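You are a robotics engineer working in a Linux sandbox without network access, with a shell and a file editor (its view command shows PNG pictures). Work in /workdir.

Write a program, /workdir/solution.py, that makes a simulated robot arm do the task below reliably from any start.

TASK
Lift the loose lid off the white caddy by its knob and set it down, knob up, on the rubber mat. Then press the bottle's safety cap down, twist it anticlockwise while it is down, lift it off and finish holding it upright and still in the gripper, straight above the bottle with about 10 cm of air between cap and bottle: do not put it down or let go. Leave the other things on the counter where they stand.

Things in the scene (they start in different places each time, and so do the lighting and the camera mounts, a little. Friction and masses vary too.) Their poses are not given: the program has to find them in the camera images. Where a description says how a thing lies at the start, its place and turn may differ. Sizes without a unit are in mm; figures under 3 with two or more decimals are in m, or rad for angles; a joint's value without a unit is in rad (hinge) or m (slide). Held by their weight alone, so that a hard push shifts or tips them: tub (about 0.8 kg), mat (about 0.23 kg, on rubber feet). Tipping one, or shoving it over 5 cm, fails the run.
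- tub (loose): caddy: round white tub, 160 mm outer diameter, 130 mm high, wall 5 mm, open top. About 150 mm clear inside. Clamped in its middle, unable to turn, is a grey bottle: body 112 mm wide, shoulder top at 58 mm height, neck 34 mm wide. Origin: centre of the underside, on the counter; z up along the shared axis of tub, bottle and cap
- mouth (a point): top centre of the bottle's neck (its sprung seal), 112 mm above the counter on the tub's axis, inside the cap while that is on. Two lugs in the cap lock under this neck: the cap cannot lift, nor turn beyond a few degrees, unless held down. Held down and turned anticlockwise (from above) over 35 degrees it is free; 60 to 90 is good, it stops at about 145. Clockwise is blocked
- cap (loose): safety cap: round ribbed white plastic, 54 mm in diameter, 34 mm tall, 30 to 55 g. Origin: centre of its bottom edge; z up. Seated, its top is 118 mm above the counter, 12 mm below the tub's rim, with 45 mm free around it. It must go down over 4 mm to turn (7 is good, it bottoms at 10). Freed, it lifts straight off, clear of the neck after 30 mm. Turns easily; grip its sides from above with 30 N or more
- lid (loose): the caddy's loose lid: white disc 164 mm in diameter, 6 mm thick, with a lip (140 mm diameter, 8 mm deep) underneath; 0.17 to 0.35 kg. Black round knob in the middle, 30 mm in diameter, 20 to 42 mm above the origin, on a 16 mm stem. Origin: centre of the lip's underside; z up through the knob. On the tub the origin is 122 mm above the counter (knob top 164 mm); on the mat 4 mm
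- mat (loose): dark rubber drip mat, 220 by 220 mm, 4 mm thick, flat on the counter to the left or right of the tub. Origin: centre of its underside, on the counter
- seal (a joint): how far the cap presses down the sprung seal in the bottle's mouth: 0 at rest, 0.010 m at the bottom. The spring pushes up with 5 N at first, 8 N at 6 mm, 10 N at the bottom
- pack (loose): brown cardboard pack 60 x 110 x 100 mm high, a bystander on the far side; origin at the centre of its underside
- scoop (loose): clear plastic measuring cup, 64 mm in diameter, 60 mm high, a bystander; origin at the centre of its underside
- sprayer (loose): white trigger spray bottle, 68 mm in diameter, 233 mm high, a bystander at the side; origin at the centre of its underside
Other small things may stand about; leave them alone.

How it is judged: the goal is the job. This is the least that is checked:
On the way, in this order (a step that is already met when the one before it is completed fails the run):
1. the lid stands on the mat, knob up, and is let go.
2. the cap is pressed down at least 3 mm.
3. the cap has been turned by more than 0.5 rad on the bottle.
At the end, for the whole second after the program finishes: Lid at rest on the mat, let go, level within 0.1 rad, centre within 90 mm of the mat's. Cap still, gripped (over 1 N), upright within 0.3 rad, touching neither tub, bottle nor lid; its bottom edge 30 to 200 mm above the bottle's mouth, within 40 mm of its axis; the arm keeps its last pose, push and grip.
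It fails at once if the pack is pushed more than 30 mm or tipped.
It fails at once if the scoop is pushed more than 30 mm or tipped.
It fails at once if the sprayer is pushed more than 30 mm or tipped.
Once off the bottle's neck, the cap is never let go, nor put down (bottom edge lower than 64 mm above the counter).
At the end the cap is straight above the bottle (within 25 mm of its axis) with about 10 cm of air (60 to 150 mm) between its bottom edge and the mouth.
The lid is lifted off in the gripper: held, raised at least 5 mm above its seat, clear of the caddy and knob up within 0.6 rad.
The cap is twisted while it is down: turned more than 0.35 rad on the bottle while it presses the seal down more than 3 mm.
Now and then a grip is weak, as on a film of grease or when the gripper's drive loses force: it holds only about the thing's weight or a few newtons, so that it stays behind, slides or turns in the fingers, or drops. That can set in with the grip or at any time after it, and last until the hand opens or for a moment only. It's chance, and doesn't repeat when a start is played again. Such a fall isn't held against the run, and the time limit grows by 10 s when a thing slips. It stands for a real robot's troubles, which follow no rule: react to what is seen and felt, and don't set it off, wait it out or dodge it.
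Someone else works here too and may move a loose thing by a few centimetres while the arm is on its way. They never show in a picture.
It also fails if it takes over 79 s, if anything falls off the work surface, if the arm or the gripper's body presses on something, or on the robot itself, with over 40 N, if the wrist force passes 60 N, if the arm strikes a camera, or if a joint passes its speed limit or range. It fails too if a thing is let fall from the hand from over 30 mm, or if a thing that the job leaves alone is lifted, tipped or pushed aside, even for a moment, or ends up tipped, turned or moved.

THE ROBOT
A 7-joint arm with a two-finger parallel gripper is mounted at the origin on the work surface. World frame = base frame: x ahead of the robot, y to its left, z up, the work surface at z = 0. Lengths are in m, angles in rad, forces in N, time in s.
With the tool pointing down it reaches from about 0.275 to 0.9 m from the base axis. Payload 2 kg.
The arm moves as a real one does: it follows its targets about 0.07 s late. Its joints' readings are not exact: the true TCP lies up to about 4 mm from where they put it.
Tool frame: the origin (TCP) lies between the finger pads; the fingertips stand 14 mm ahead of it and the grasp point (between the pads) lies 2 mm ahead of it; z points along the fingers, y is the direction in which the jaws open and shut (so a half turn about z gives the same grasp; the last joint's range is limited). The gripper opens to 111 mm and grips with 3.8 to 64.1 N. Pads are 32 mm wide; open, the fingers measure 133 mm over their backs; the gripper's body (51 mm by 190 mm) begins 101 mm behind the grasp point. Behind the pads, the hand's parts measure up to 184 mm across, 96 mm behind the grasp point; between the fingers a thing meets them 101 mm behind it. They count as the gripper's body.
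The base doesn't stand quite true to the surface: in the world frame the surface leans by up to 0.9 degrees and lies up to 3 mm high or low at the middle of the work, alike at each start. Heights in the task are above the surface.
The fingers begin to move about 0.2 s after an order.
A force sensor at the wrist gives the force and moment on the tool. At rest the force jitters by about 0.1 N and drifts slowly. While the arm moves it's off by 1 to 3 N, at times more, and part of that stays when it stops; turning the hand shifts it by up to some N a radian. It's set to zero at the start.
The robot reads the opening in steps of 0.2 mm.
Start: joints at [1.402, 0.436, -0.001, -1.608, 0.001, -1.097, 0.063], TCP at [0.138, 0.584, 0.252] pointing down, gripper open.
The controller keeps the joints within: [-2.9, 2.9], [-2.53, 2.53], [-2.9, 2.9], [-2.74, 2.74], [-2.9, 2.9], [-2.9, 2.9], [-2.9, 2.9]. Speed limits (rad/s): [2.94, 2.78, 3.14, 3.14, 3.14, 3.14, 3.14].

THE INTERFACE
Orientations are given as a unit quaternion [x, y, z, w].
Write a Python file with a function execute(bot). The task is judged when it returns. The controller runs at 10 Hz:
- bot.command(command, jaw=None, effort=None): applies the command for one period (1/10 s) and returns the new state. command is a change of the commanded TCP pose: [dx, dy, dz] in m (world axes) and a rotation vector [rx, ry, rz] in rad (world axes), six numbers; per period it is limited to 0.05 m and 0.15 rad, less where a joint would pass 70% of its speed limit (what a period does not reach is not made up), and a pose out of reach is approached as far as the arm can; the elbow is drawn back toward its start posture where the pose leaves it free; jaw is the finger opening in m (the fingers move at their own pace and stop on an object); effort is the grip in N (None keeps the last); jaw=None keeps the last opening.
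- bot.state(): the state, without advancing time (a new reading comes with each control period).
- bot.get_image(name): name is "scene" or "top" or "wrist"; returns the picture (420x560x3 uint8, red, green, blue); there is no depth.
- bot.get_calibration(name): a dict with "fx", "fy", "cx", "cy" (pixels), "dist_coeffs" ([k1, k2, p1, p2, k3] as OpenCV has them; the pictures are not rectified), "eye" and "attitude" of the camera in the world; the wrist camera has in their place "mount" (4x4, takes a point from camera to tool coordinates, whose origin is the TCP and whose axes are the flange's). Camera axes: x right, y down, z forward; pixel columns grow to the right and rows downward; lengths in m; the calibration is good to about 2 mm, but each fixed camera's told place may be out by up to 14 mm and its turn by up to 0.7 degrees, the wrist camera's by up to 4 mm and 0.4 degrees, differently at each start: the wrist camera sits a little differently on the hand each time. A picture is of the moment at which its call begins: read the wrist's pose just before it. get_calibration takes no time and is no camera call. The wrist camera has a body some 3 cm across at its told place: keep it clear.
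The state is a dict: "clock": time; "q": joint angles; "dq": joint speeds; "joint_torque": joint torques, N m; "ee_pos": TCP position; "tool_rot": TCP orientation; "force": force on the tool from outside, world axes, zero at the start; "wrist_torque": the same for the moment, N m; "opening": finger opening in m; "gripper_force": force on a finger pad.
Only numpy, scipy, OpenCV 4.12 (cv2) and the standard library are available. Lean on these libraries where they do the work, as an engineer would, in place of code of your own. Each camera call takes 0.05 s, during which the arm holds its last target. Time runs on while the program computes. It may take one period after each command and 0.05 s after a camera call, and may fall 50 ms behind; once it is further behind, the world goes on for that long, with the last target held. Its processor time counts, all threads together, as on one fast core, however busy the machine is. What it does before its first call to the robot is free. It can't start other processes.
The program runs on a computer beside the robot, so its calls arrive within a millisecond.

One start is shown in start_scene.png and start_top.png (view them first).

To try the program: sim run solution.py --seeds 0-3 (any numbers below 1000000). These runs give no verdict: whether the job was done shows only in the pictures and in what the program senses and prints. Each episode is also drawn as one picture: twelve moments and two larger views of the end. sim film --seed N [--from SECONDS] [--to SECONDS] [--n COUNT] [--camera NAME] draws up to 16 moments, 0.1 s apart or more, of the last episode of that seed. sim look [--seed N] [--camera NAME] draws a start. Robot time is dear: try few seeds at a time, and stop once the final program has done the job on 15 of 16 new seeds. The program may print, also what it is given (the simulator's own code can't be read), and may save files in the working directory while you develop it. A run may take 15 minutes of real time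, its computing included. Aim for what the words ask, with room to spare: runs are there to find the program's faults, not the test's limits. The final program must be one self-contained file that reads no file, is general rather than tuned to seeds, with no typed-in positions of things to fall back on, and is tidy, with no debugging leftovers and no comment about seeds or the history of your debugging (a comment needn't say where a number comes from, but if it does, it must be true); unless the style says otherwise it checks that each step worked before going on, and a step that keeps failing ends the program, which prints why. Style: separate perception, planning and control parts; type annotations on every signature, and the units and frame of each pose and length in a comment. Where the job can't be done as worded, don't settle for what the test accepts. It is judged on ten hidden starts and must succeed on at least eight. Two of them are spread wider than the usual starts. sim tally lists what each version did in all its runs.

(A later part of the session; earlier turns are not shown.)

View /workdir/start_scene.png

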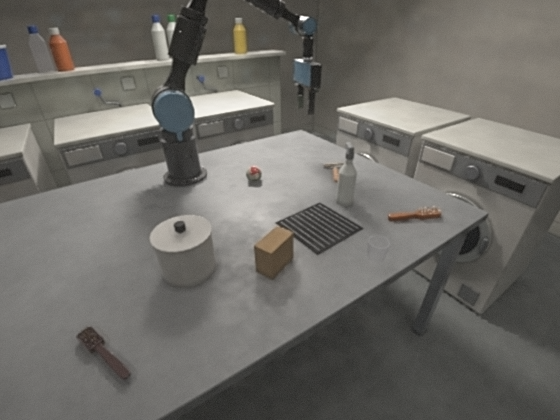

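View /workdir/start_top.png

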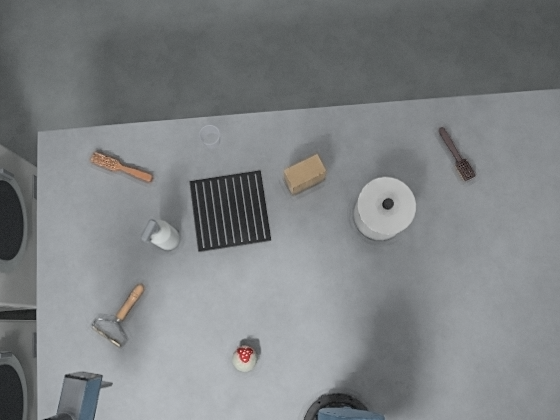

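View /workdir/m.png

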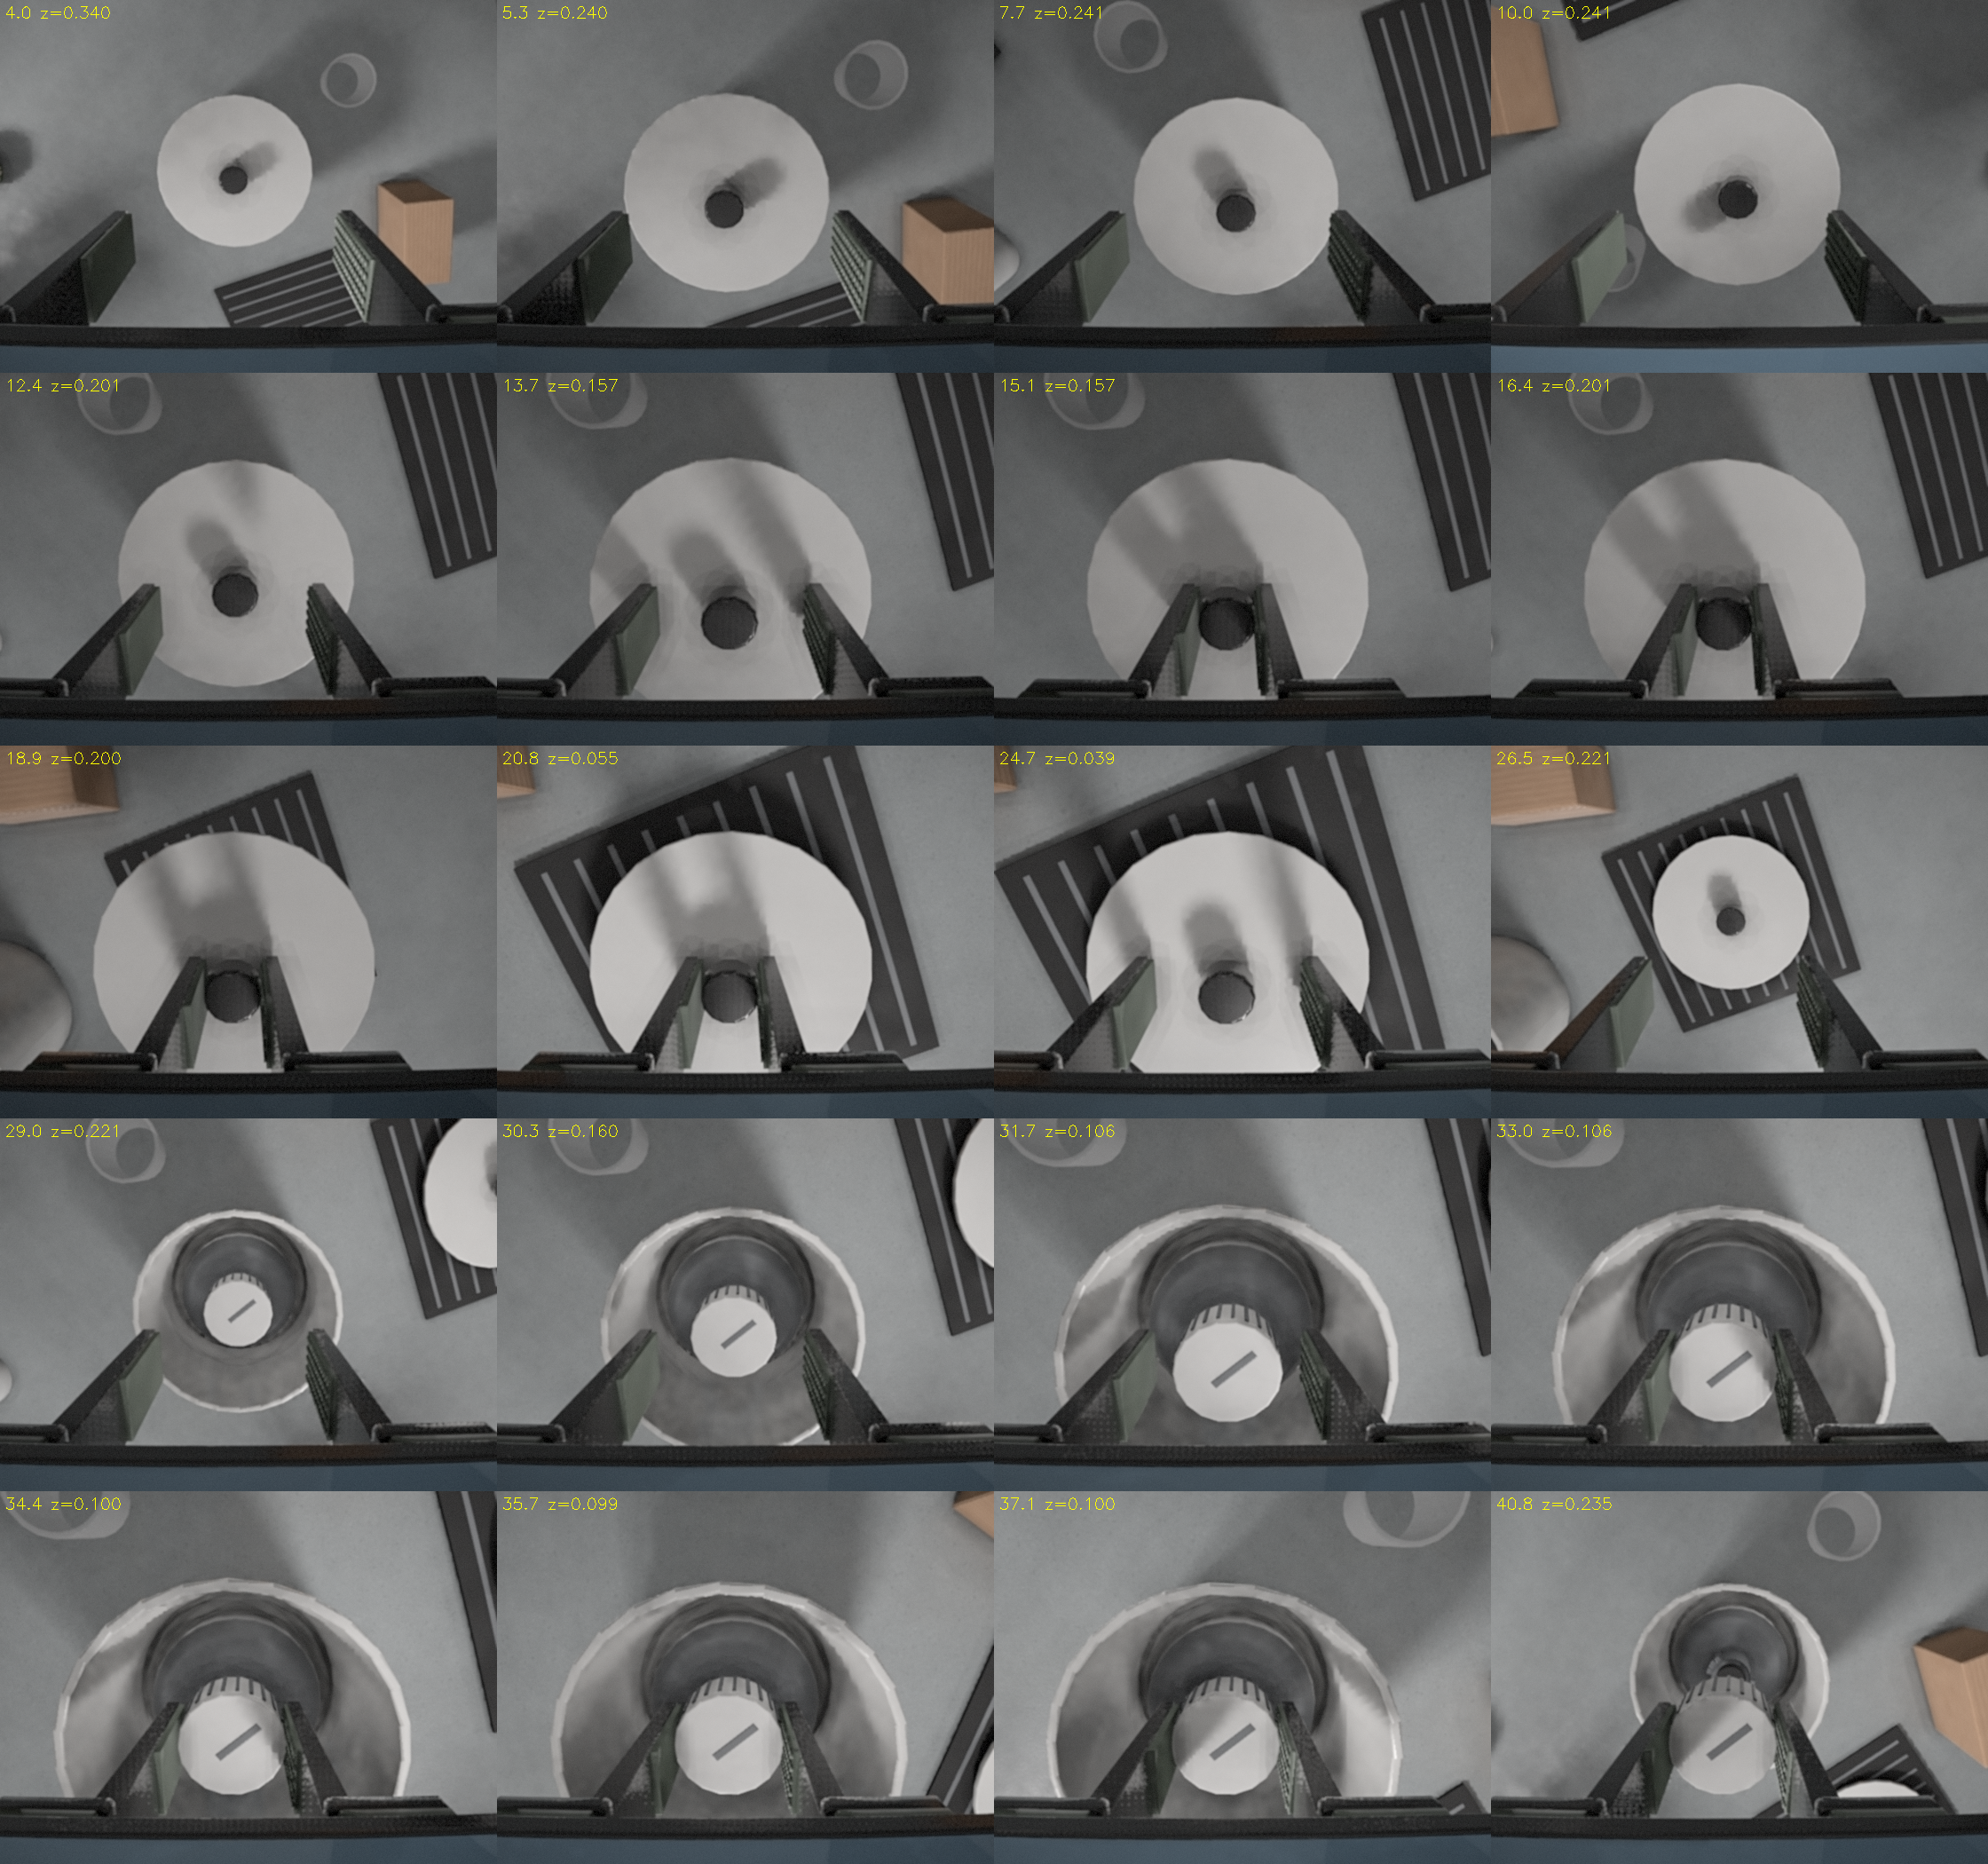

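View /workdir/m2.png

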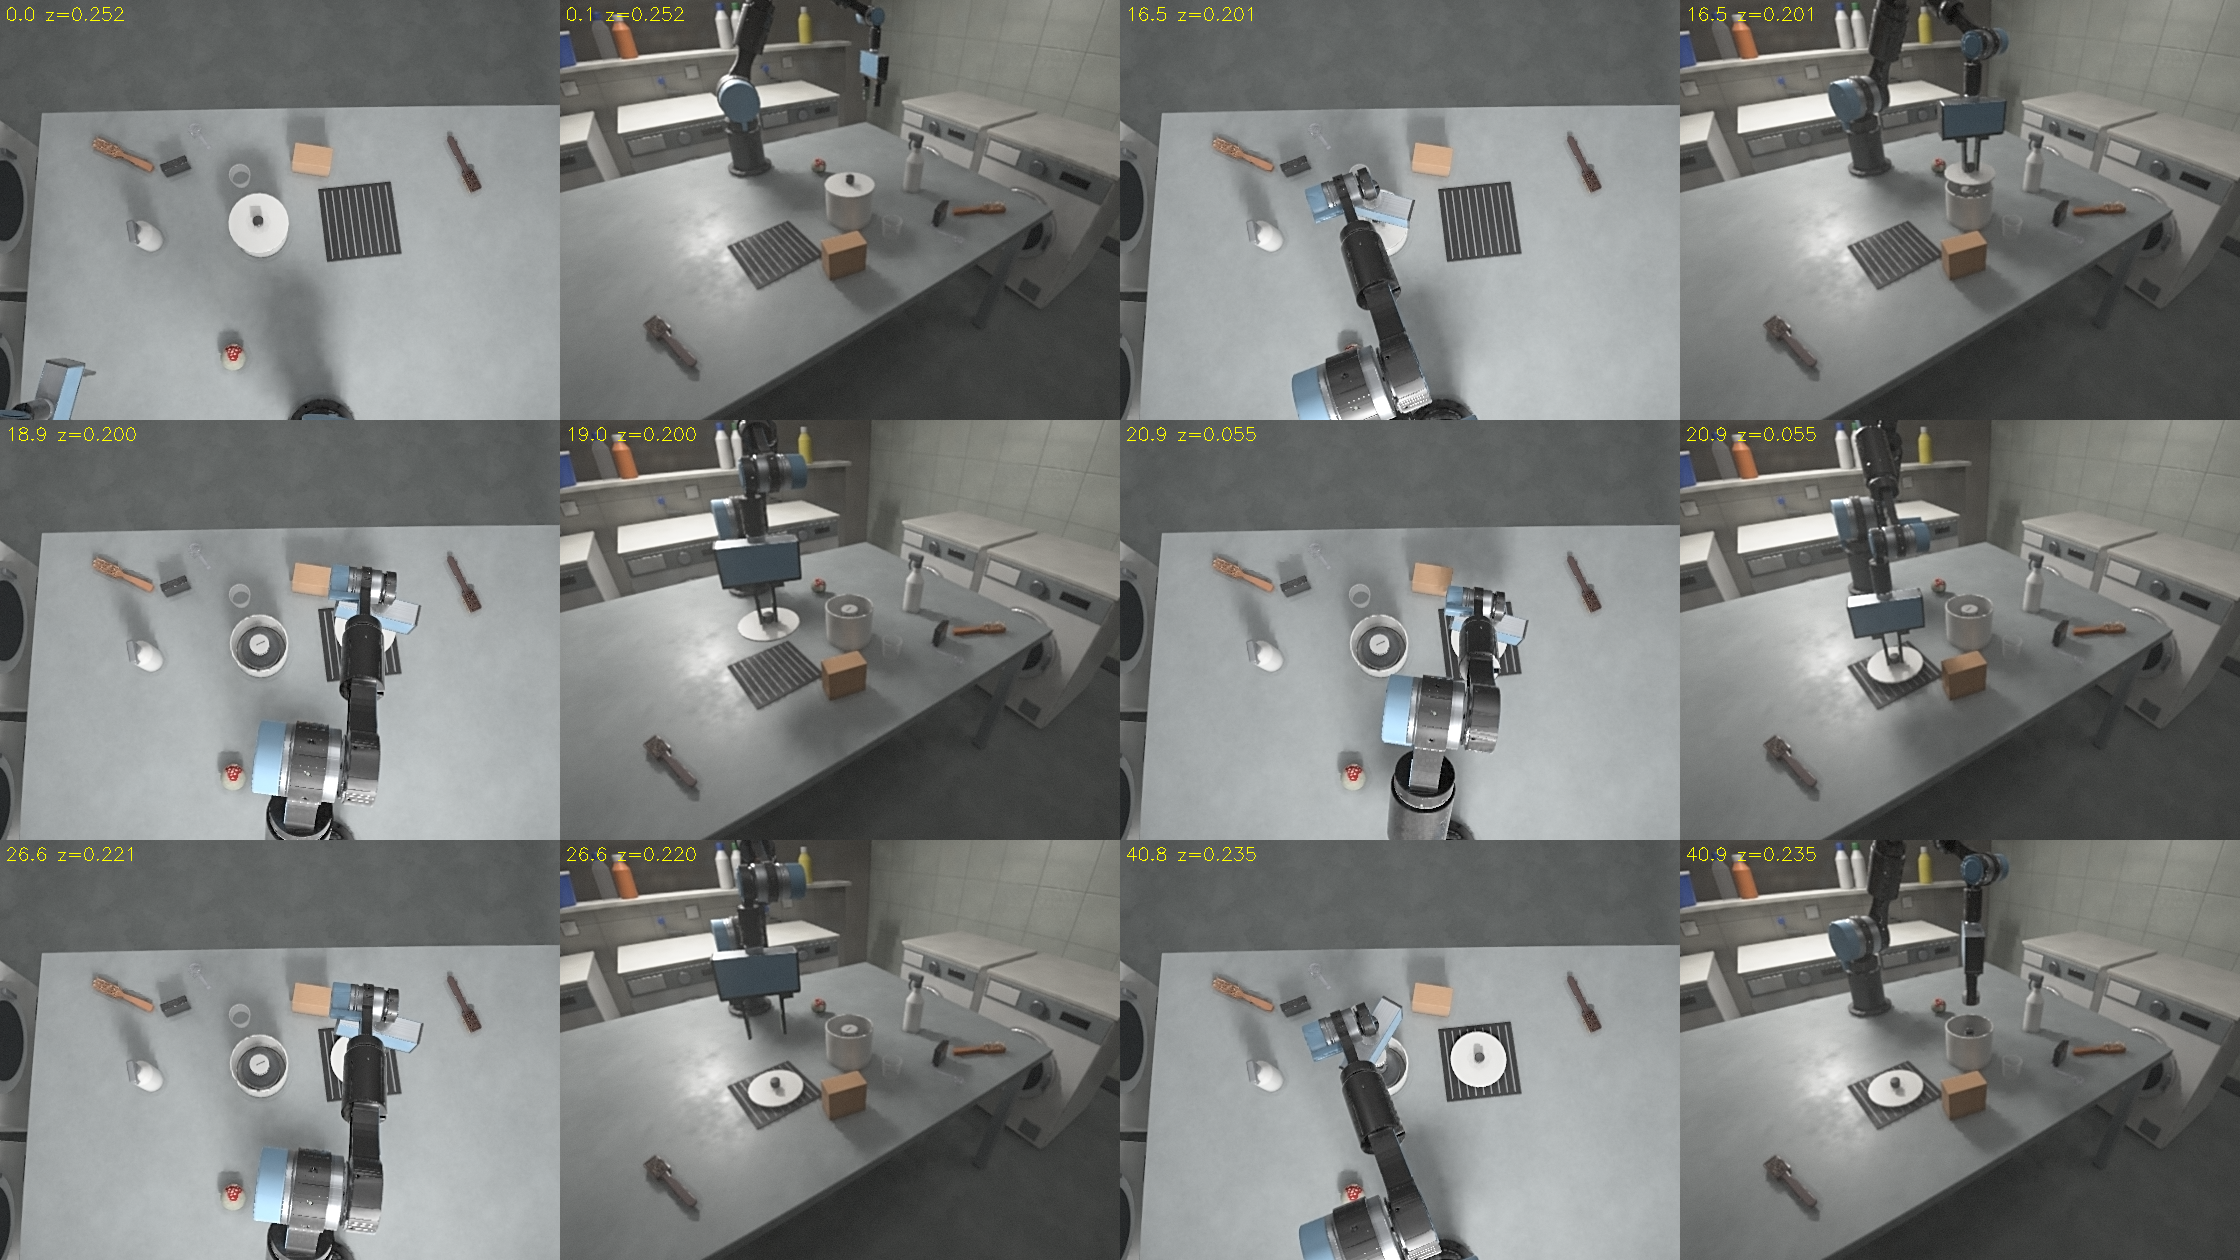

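```bash
cd /workdir; cat > dev/perception.py <<'E'
"""Take the lid off the caddy, set it on the mat, then open the bottle's safety cap and hold it up.

Lengths are in m, angles in rad, forces in N, times in s. Points and directions are in the world
frame (the robot's base: x ahead, y left, z up) unless a comment names another frame.
The file has four parts: perception, planning, control, and the task that ties them together.
"""
from __future__ import annotations

from dataclasses import dataclass
from typing import Any, Callable

import cv2
import numpy as np
from scipy.optimize import least_squares
from scipy.spatial.transform import Rotation

Array = np.ndarray
State = dict[str, Any]

UP = np.array([0.0, 0.0, 1.0])

# Sizes of the things, m. Heights are above the counter unless said otherwise.
TUB_RADIUS = 0.080
TUB_HEIGHT = 0.130
LID_RADIUS = 0.082
LID_THICKNESS = 0.014       # from the lip's underside to the top of the disc
LID_TOP_ON_TUB = 0.136      # top of the disc
KNOB_RADIUS = 0.015
KNOB_MIDDLE = 0.020         # the knob's outline is centred this far above the disc
MAT_HALF = 0.110
MAT_TOP = 0.004
LID_TOP_ON_MAT = MAT_TOP + LID_THICKNESS
CAP_RADIUS = 0.027
CAP_HEIGHT = 0.034
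CAP_TOP_SEATED = 0.118
MOUTH_HEIGHT = 0.112


class Failure(Exception):
    """A step cannot be done; the message says why."""


# ======================================================================================
# Perception: pictures in, poses out
# ======================================================================================

RING = np.array([[np.cos(a), np.sin(a)] for a in np.linspace(0.0, 2 * np.pi, 120, endpoint=False)])


@dataclass(frozen=True)
class Disc:
    """A round face: the top of the lid's disc or of the cap."""
    centre: Array       # m, world
    normal: Array       # unit vector, world
    support: float = 0  # share of the outline on which the picture has an edge

    @property
    def tilt(self) -> float:
        """Angle from level, rad."""
        return float(np.arccos(np.clip(self.normal[2], -1.0, 1.0)))


@dataclass(frozen=True)
class View:
    """One picture and the camera that took it."""
    shade: Array        # log brightness, so that edges are alike in light and in shadow
    lens: dict[str, Any]
    eye: Array          # m, world
    axes: Array         # 3x3, camera to world

    @staticmethod
    def of(image: Array, lens: dict[str, Any], eye: Array, axes: Array) -> View:
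        """Wrap an RGB picture; eye (m) and axes are the camera's pose in the world."""
        grey = cv2.cvtColor(image, cv2.COLOR_RGB2GRAY).astype(np.float32)
        return View(np.log(grey + 15.0), lens, eye, axes)

    def sample(self, points: Array) -> Array:
        """The shade seen at an (h, w, 3) array of world points, m."""
        local = (points - self.eye) @ self.axes
        xy = local[..., :2] / np.maximum(local[..., 2:], 1e-3)
        r2 = np.minimum(xy[..., :1] ** 2 + xy[..., 1:] ** 2, 2.0)
        k1, k2 = self.lens["dist_coeffs"][:2]
        pixels = xy * (1 + k1 * r2 + k2 * r2 ** 2) * [self.lens["fx"], self.lens["fy"]]
        pixels += [self.lens["cx"], self.lens["cy"]]
        return cv2.remap(self.shade, pixels.astype(np.float32), None, cv2.INTER_LINEAR,
                         borderMode=cv2.BORDER_REPLICATE)

    def onto_plane(self, points: Array, origin: Array, normal: Array) -> Array:
        """Slide world points (m) along their lines of sight onto the plane through origin (m)."""
        rays = points - self.eye
        return self.eye + rays * ((origin - self.eye) @ normal / (rays @ normal))[..., None]


def plane_axes(normal: Array) -> Array:
    """Two unit vectors (rows) across normal; world x and y if it is vertical."""
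    first = np.cross([0.0, 1.0, 0.0], normal)
    first /= np.linalg.norm(first)
    return np.array([first, np.cross(normal, first)])


def plane_grid(origin: Array, normal: Array, half: float, step: float) -> Array:
    """World points (m) of a square patch of a plane, reaching half (m) each way from origin."""
    count = round(half / step)
    ticks = np.arange(-count, count + 1) * step
    return origin + np.dstack(np.meshgrid(ticks, ticks)) @ plane_axes(normal)


def edge_field(patch: Array, faint: float) -> Array:
    """Gradient directions of a patch, of length 1 on strong edges and 1/2 on those of slope faint."""
    smooth = cv2.GaussianBlur(patch, (0, 0), 1.0)
    slope_x, slope_y = cv2.Sobel(smooth, -1, 1, 0, scale=1 / 8), cv2.Sobel(smooth, -1, 0, 1, scale=1 / 8)
    return np.dstack([slope_x, slope_y]) / (cv2.magnitude(slope_x, slope_y) + faint)[..., None]


def match_outline(edges: Array, outline: Array, brighter: Array) -> Array:
    """Score (at most 1) of an outline (in cells, with its directions to the bright side) at each cell."""
    cells = np.round(outline).astype(int)
    reach = np.abs(cells).max()
    kernel = np.zeros((2 * reach + 1, 2 * reach + 1, 2), np.float32)
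    np.add.at(kernel, (cells[:, 1] + reach, cells[:, 0] + reach), brighter / len(cells))
    return sum(cv2.filter2D(edges[..., k], -1, kernel[..., k], borderType=cv2.BORDER_CONSTANT)
               for k in (0, 1))


def best_cell(score: Array, grid: Array) -> tuple[Array, float]:
    """The world point (m) with the highest score, and that score."""
    cell = np.unravel_index(score.argmax(), score.shape)
    return grid[cell], float(score[cell])


def spot_lid(view: View, near: Array, normal: Array, reach: float, step: float) -> Disc:
    """Best bright disc with a dark knob in the plane through near, within reach of it (all m)."""
    grid = plane_grid(near, normal, reach + LID_RADIUS, step)
    rim = match_outline(edge_field(view.sample(grid), 0.03), RING * LID_RADIUS / step, -RING)
    raised = view.sample(grid + KNOB_MIDDLE * normal)
    knob = match_outline(edge_field(raised, 0.08), RING * KNOB_RADIUS / step, RING)
    centre, score = best_cell(np.maximum(rim, 0.0) * np.maximum(knob, 0.0), grid)
    return Disc(centre, normal, score)


def trace_circle(view: View, disc: Disc, radius: float, reach: float, sign: float) -> Array:
    """World points (m) of the steepest edges within reach of a circle; sign +1: brighter inside."""
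    radii = radius + np.linspace(-reach, reach, 41)
    spokes = RING @ plane_axes(disc.normal)
    profiles = view.sample(disc.centre + spokes[:, None] * radii[None, :, None])
    drop = -sign * np.gradient(cv2.GaussianBlur(profiles, (7, 1), 1.5), radii, axis=1)
    peak = drop.argmax(axis=1)
    clear = (drop.max(axis=1) > 15.0) & (peak > 0) & (peak < len(radii) - 1)  # 1.5 % of shade per mm
    return disc.centre + spokes[clear] * radii[peak[clear], None]


def fit_disc(view: View, guess: Disc, radius: float, free: Array, reach: float,
             knob: Array | None = None) -> Disc:
    """Fit a bright disc's outline, which lies within reach (m) of the guess.

    The centre may move along the rows of free (world directions). Given a world point (m) on the
    line of sight to the knob, the tilt is fitted too.
    """
    def posed(base: Disc, change: Array) -> Disc:
        normal = base.normal
        if knob is not None:
            normal = normal + change[len(free):] @ plane_axes(normal) / radius
        return Disc(base.centre + change[:len(free)] @ free, normal / np.linalg.norm(normal))

    def misses(disc: Disc, points: Array) -> Array:
        on_disc = view.onto_plane(points, disc.centre, disc.normal)
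        return np.linalg.norm(on_disc - disc.centre, axis=1) - radius

    def residuals(change: Array, base: Disc, points: Array) -> Array:
        disc = posed(base, change)
        if knob is None:
            return misses(disc, points)
        middle = disc.centre + KNOB_MIDDLE * disc.normal
        knob_miss = view.onto_plane(knob, middle, disc.normal) - middle
        return np.concatenate([misses(disc, points), np.tile(knob_miss, 10)])

    disc = guess
    for band in (reach, 0.003, 0.002):
        points = trace_circle(view, disc, radius, band, 1.0)
        if len(points) < 12:
            return Disc(guess.centre, guess.normal, 0.0)
        start = np.zeros(len(free) + (0 if knob is None else 2))
        fit = least_squares(residuals, start, args=(disc, points), loss="cauchy", f_scale=band / 5,
                            x_scale=0.001, max_nfev=15)
        disc = posed(disc, fit.x)
    return Disc(disc.centre, disc.normal, float(np.sum(np.abs(misses(disc, points)) < 0.001) / len(RING)))
E
cat > dev/ld.py <<'E'
import pickle
def load(fn):
    cal,st,im=pickle.load(open(fn,'rb')); out=[]
    for n,s,i in im:
        c=cal[n]
        if n=='wrist':
            R=Rotation.from_quat(s['tool_rot']).as_matrix(); v=View.of(i,c,s['ee_pos']+R@c['mount'][:3,3],R@c['mount'][:3,:3])
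        else: v=View.of(i,c,c['eye'],Rotation.from_quat(c['attitude']).as_matrix())
        out.append((n,s,v))
    return out
np.set_printoptions(precision=1,suppress=True,linewidth=200)
E
cat > dev/t1.py <<'E'
import time
T=[]
for n,s,v in load('log_302927.pk'):
    if n!='wrist': continue
    t=s['clock']; p=s['ee_pos']
    if t<27:
        z=.136 if t<16 else (.018 if t>24 else p[2]-.021)
        t0=time.time(); d=spot_lid(v,np.r_[p[:2],z],UP,.06,.002); f=fit_disc(v,d,LID_RADIUS,np.eye(3),.006)
        print('%.1f'%t,p*1e3,d.centre*1e3,'%.2f'%d.support,f.centre*1e3,'%.2f'%f.support,'%.3f'%(time.time()-t0))
        g=plane_grid(f.centre+.02*UP,UP,.03,.0002)
    else:
        z=.118 if t<34 else p[2]+.0115
        f=fit_disc(v,Disc(np.r_[p[:2],z],UP),CAP_RADIUS,np.eye(3)[:2],.006)
        f2=fit_disc(v,f,CAP_RADIUS,np.eye(3),.003)
        print('%.1f'%t,p*1e3,f.centre*1e3,'%.2f'%f.support,f2.centre*1e3,'%.2f'%f2.support)
        g=plane_grid(f.centre,UP,.045,.0003)
    a=np.clip((np.exp(v.sample(g))-15)*1.3,0,255).astype(np.uint8); cv2.circle(a,(150,150),75 if t<27 else 90,255,1); T.append(a)
cv2.imwrite('m.png',np.vstack([np.hstack(T[r:r+7]) for r in (0,7,14)]))
E
cat dev/perception.py dev/ld.py dev/t1.py > /tmp/t.py; python3 /tmp/t.py
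```

View /workdir/m.png

```text
4.0 [584.  166.5 340.4] [576.  160.5 136. ] 0.58 [576.1 161.5 136.2] 1.00 0.046
5.3 [584.3 165.1 240.1] [576.3 161.1 136. ] 0.56 [576.6 161.2 136. ] 0.98 0.033
7.7 [584.1 164.9 240.5] [574.1 164.9 136. ] 0.57 [574.4 163.7 135.9] 0.96 0.033
10.0 [584.1 164.9 240.7] [576.1 166.9 136. ] 0.58 [576.9 165.7 137. ] 0.97 0.034
12.4 [576.4 163.2 201. ] [574.4 163.2 136. ] 0.47 [574.3 163.4 135.8] 0.88 0.031
13.7 [576.  163.3 157.3] [572.  163.3 136. ] 0.27 [574.2 163.2 135.9] 0.83 0.051
15.1 [576.6 163.6 157.4] [572.6 163.6 136. ] 0.32 [574.4 163.6 136.2] 0.87 0.037
16.4 [576.5 163.5 200.7] [572.5 163.5 179.7] 0.31 [574.2 163.4 179.4] 0.83 0.066
18.9 [ 604.4 -123.   200.2] [ 600.4 -123.   179.2] 0.31 [ 602.3 -123.2  179.2] 0.88 0.038
20.8 [ 604.1 -123.8   55.1] [ 600.1 -123.8   34.1] 0.33 [ 602.3 -124.2   35.4] 0.85 0.035
24.7 [ 604.2 -124.    38.6] [ 600.2 -124.    18. ] 0.32 [ 602.3 -124.4   19.2] 0.82 0.053
26.5 [ 604.2 -124.   220.5] [ 602.2 -124.    18. ] 0.66 [ 603.1 -123.5   21.9] 1.00 0.031
29.0 [576.9 162.7 220.5] [574.  162.6 118. ] 0.90 [575.4 162.1 122.1] 0.90
30.3 [576.3 163.4 160.1] [574.2 162.2 118. ] 0.92 [575.6 161.6 121. ] 0.84
31.7 [576.3 163.4 106.1] [574.  161.9 118. ] 0.84 [575.5 161.4 120.4] 0.82
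33.0 [576.7 163.6 106.4] [574.6 162.7 118. ] 0.82 [575.9 162.3 120.1] 0.82
34.4 [576.8 163.6  99.5] [574.5 162.8 111. ] 0.83 [574.8 162.7 111.4] 0.80
35.7 [577.2 163.6  99.4] [575.8 161.7 110.9] 0.86 [576.  161.7 111.2] 0.84
37.1 [577.4 163.5  99.6] [577.3 161.3 111.1] 0.79 [577.6 161.7 111.8] 0.80
38.9 [576.8 163.8 121.4] [576.7 161.6 132.9] 0.80 [576.9 161.8 133.3] 0.79
40.8 [576.5 163.5 235. ] [576.5 161.7 246.5] 0.78 [576.9 162.1 247.3] 0.78
```

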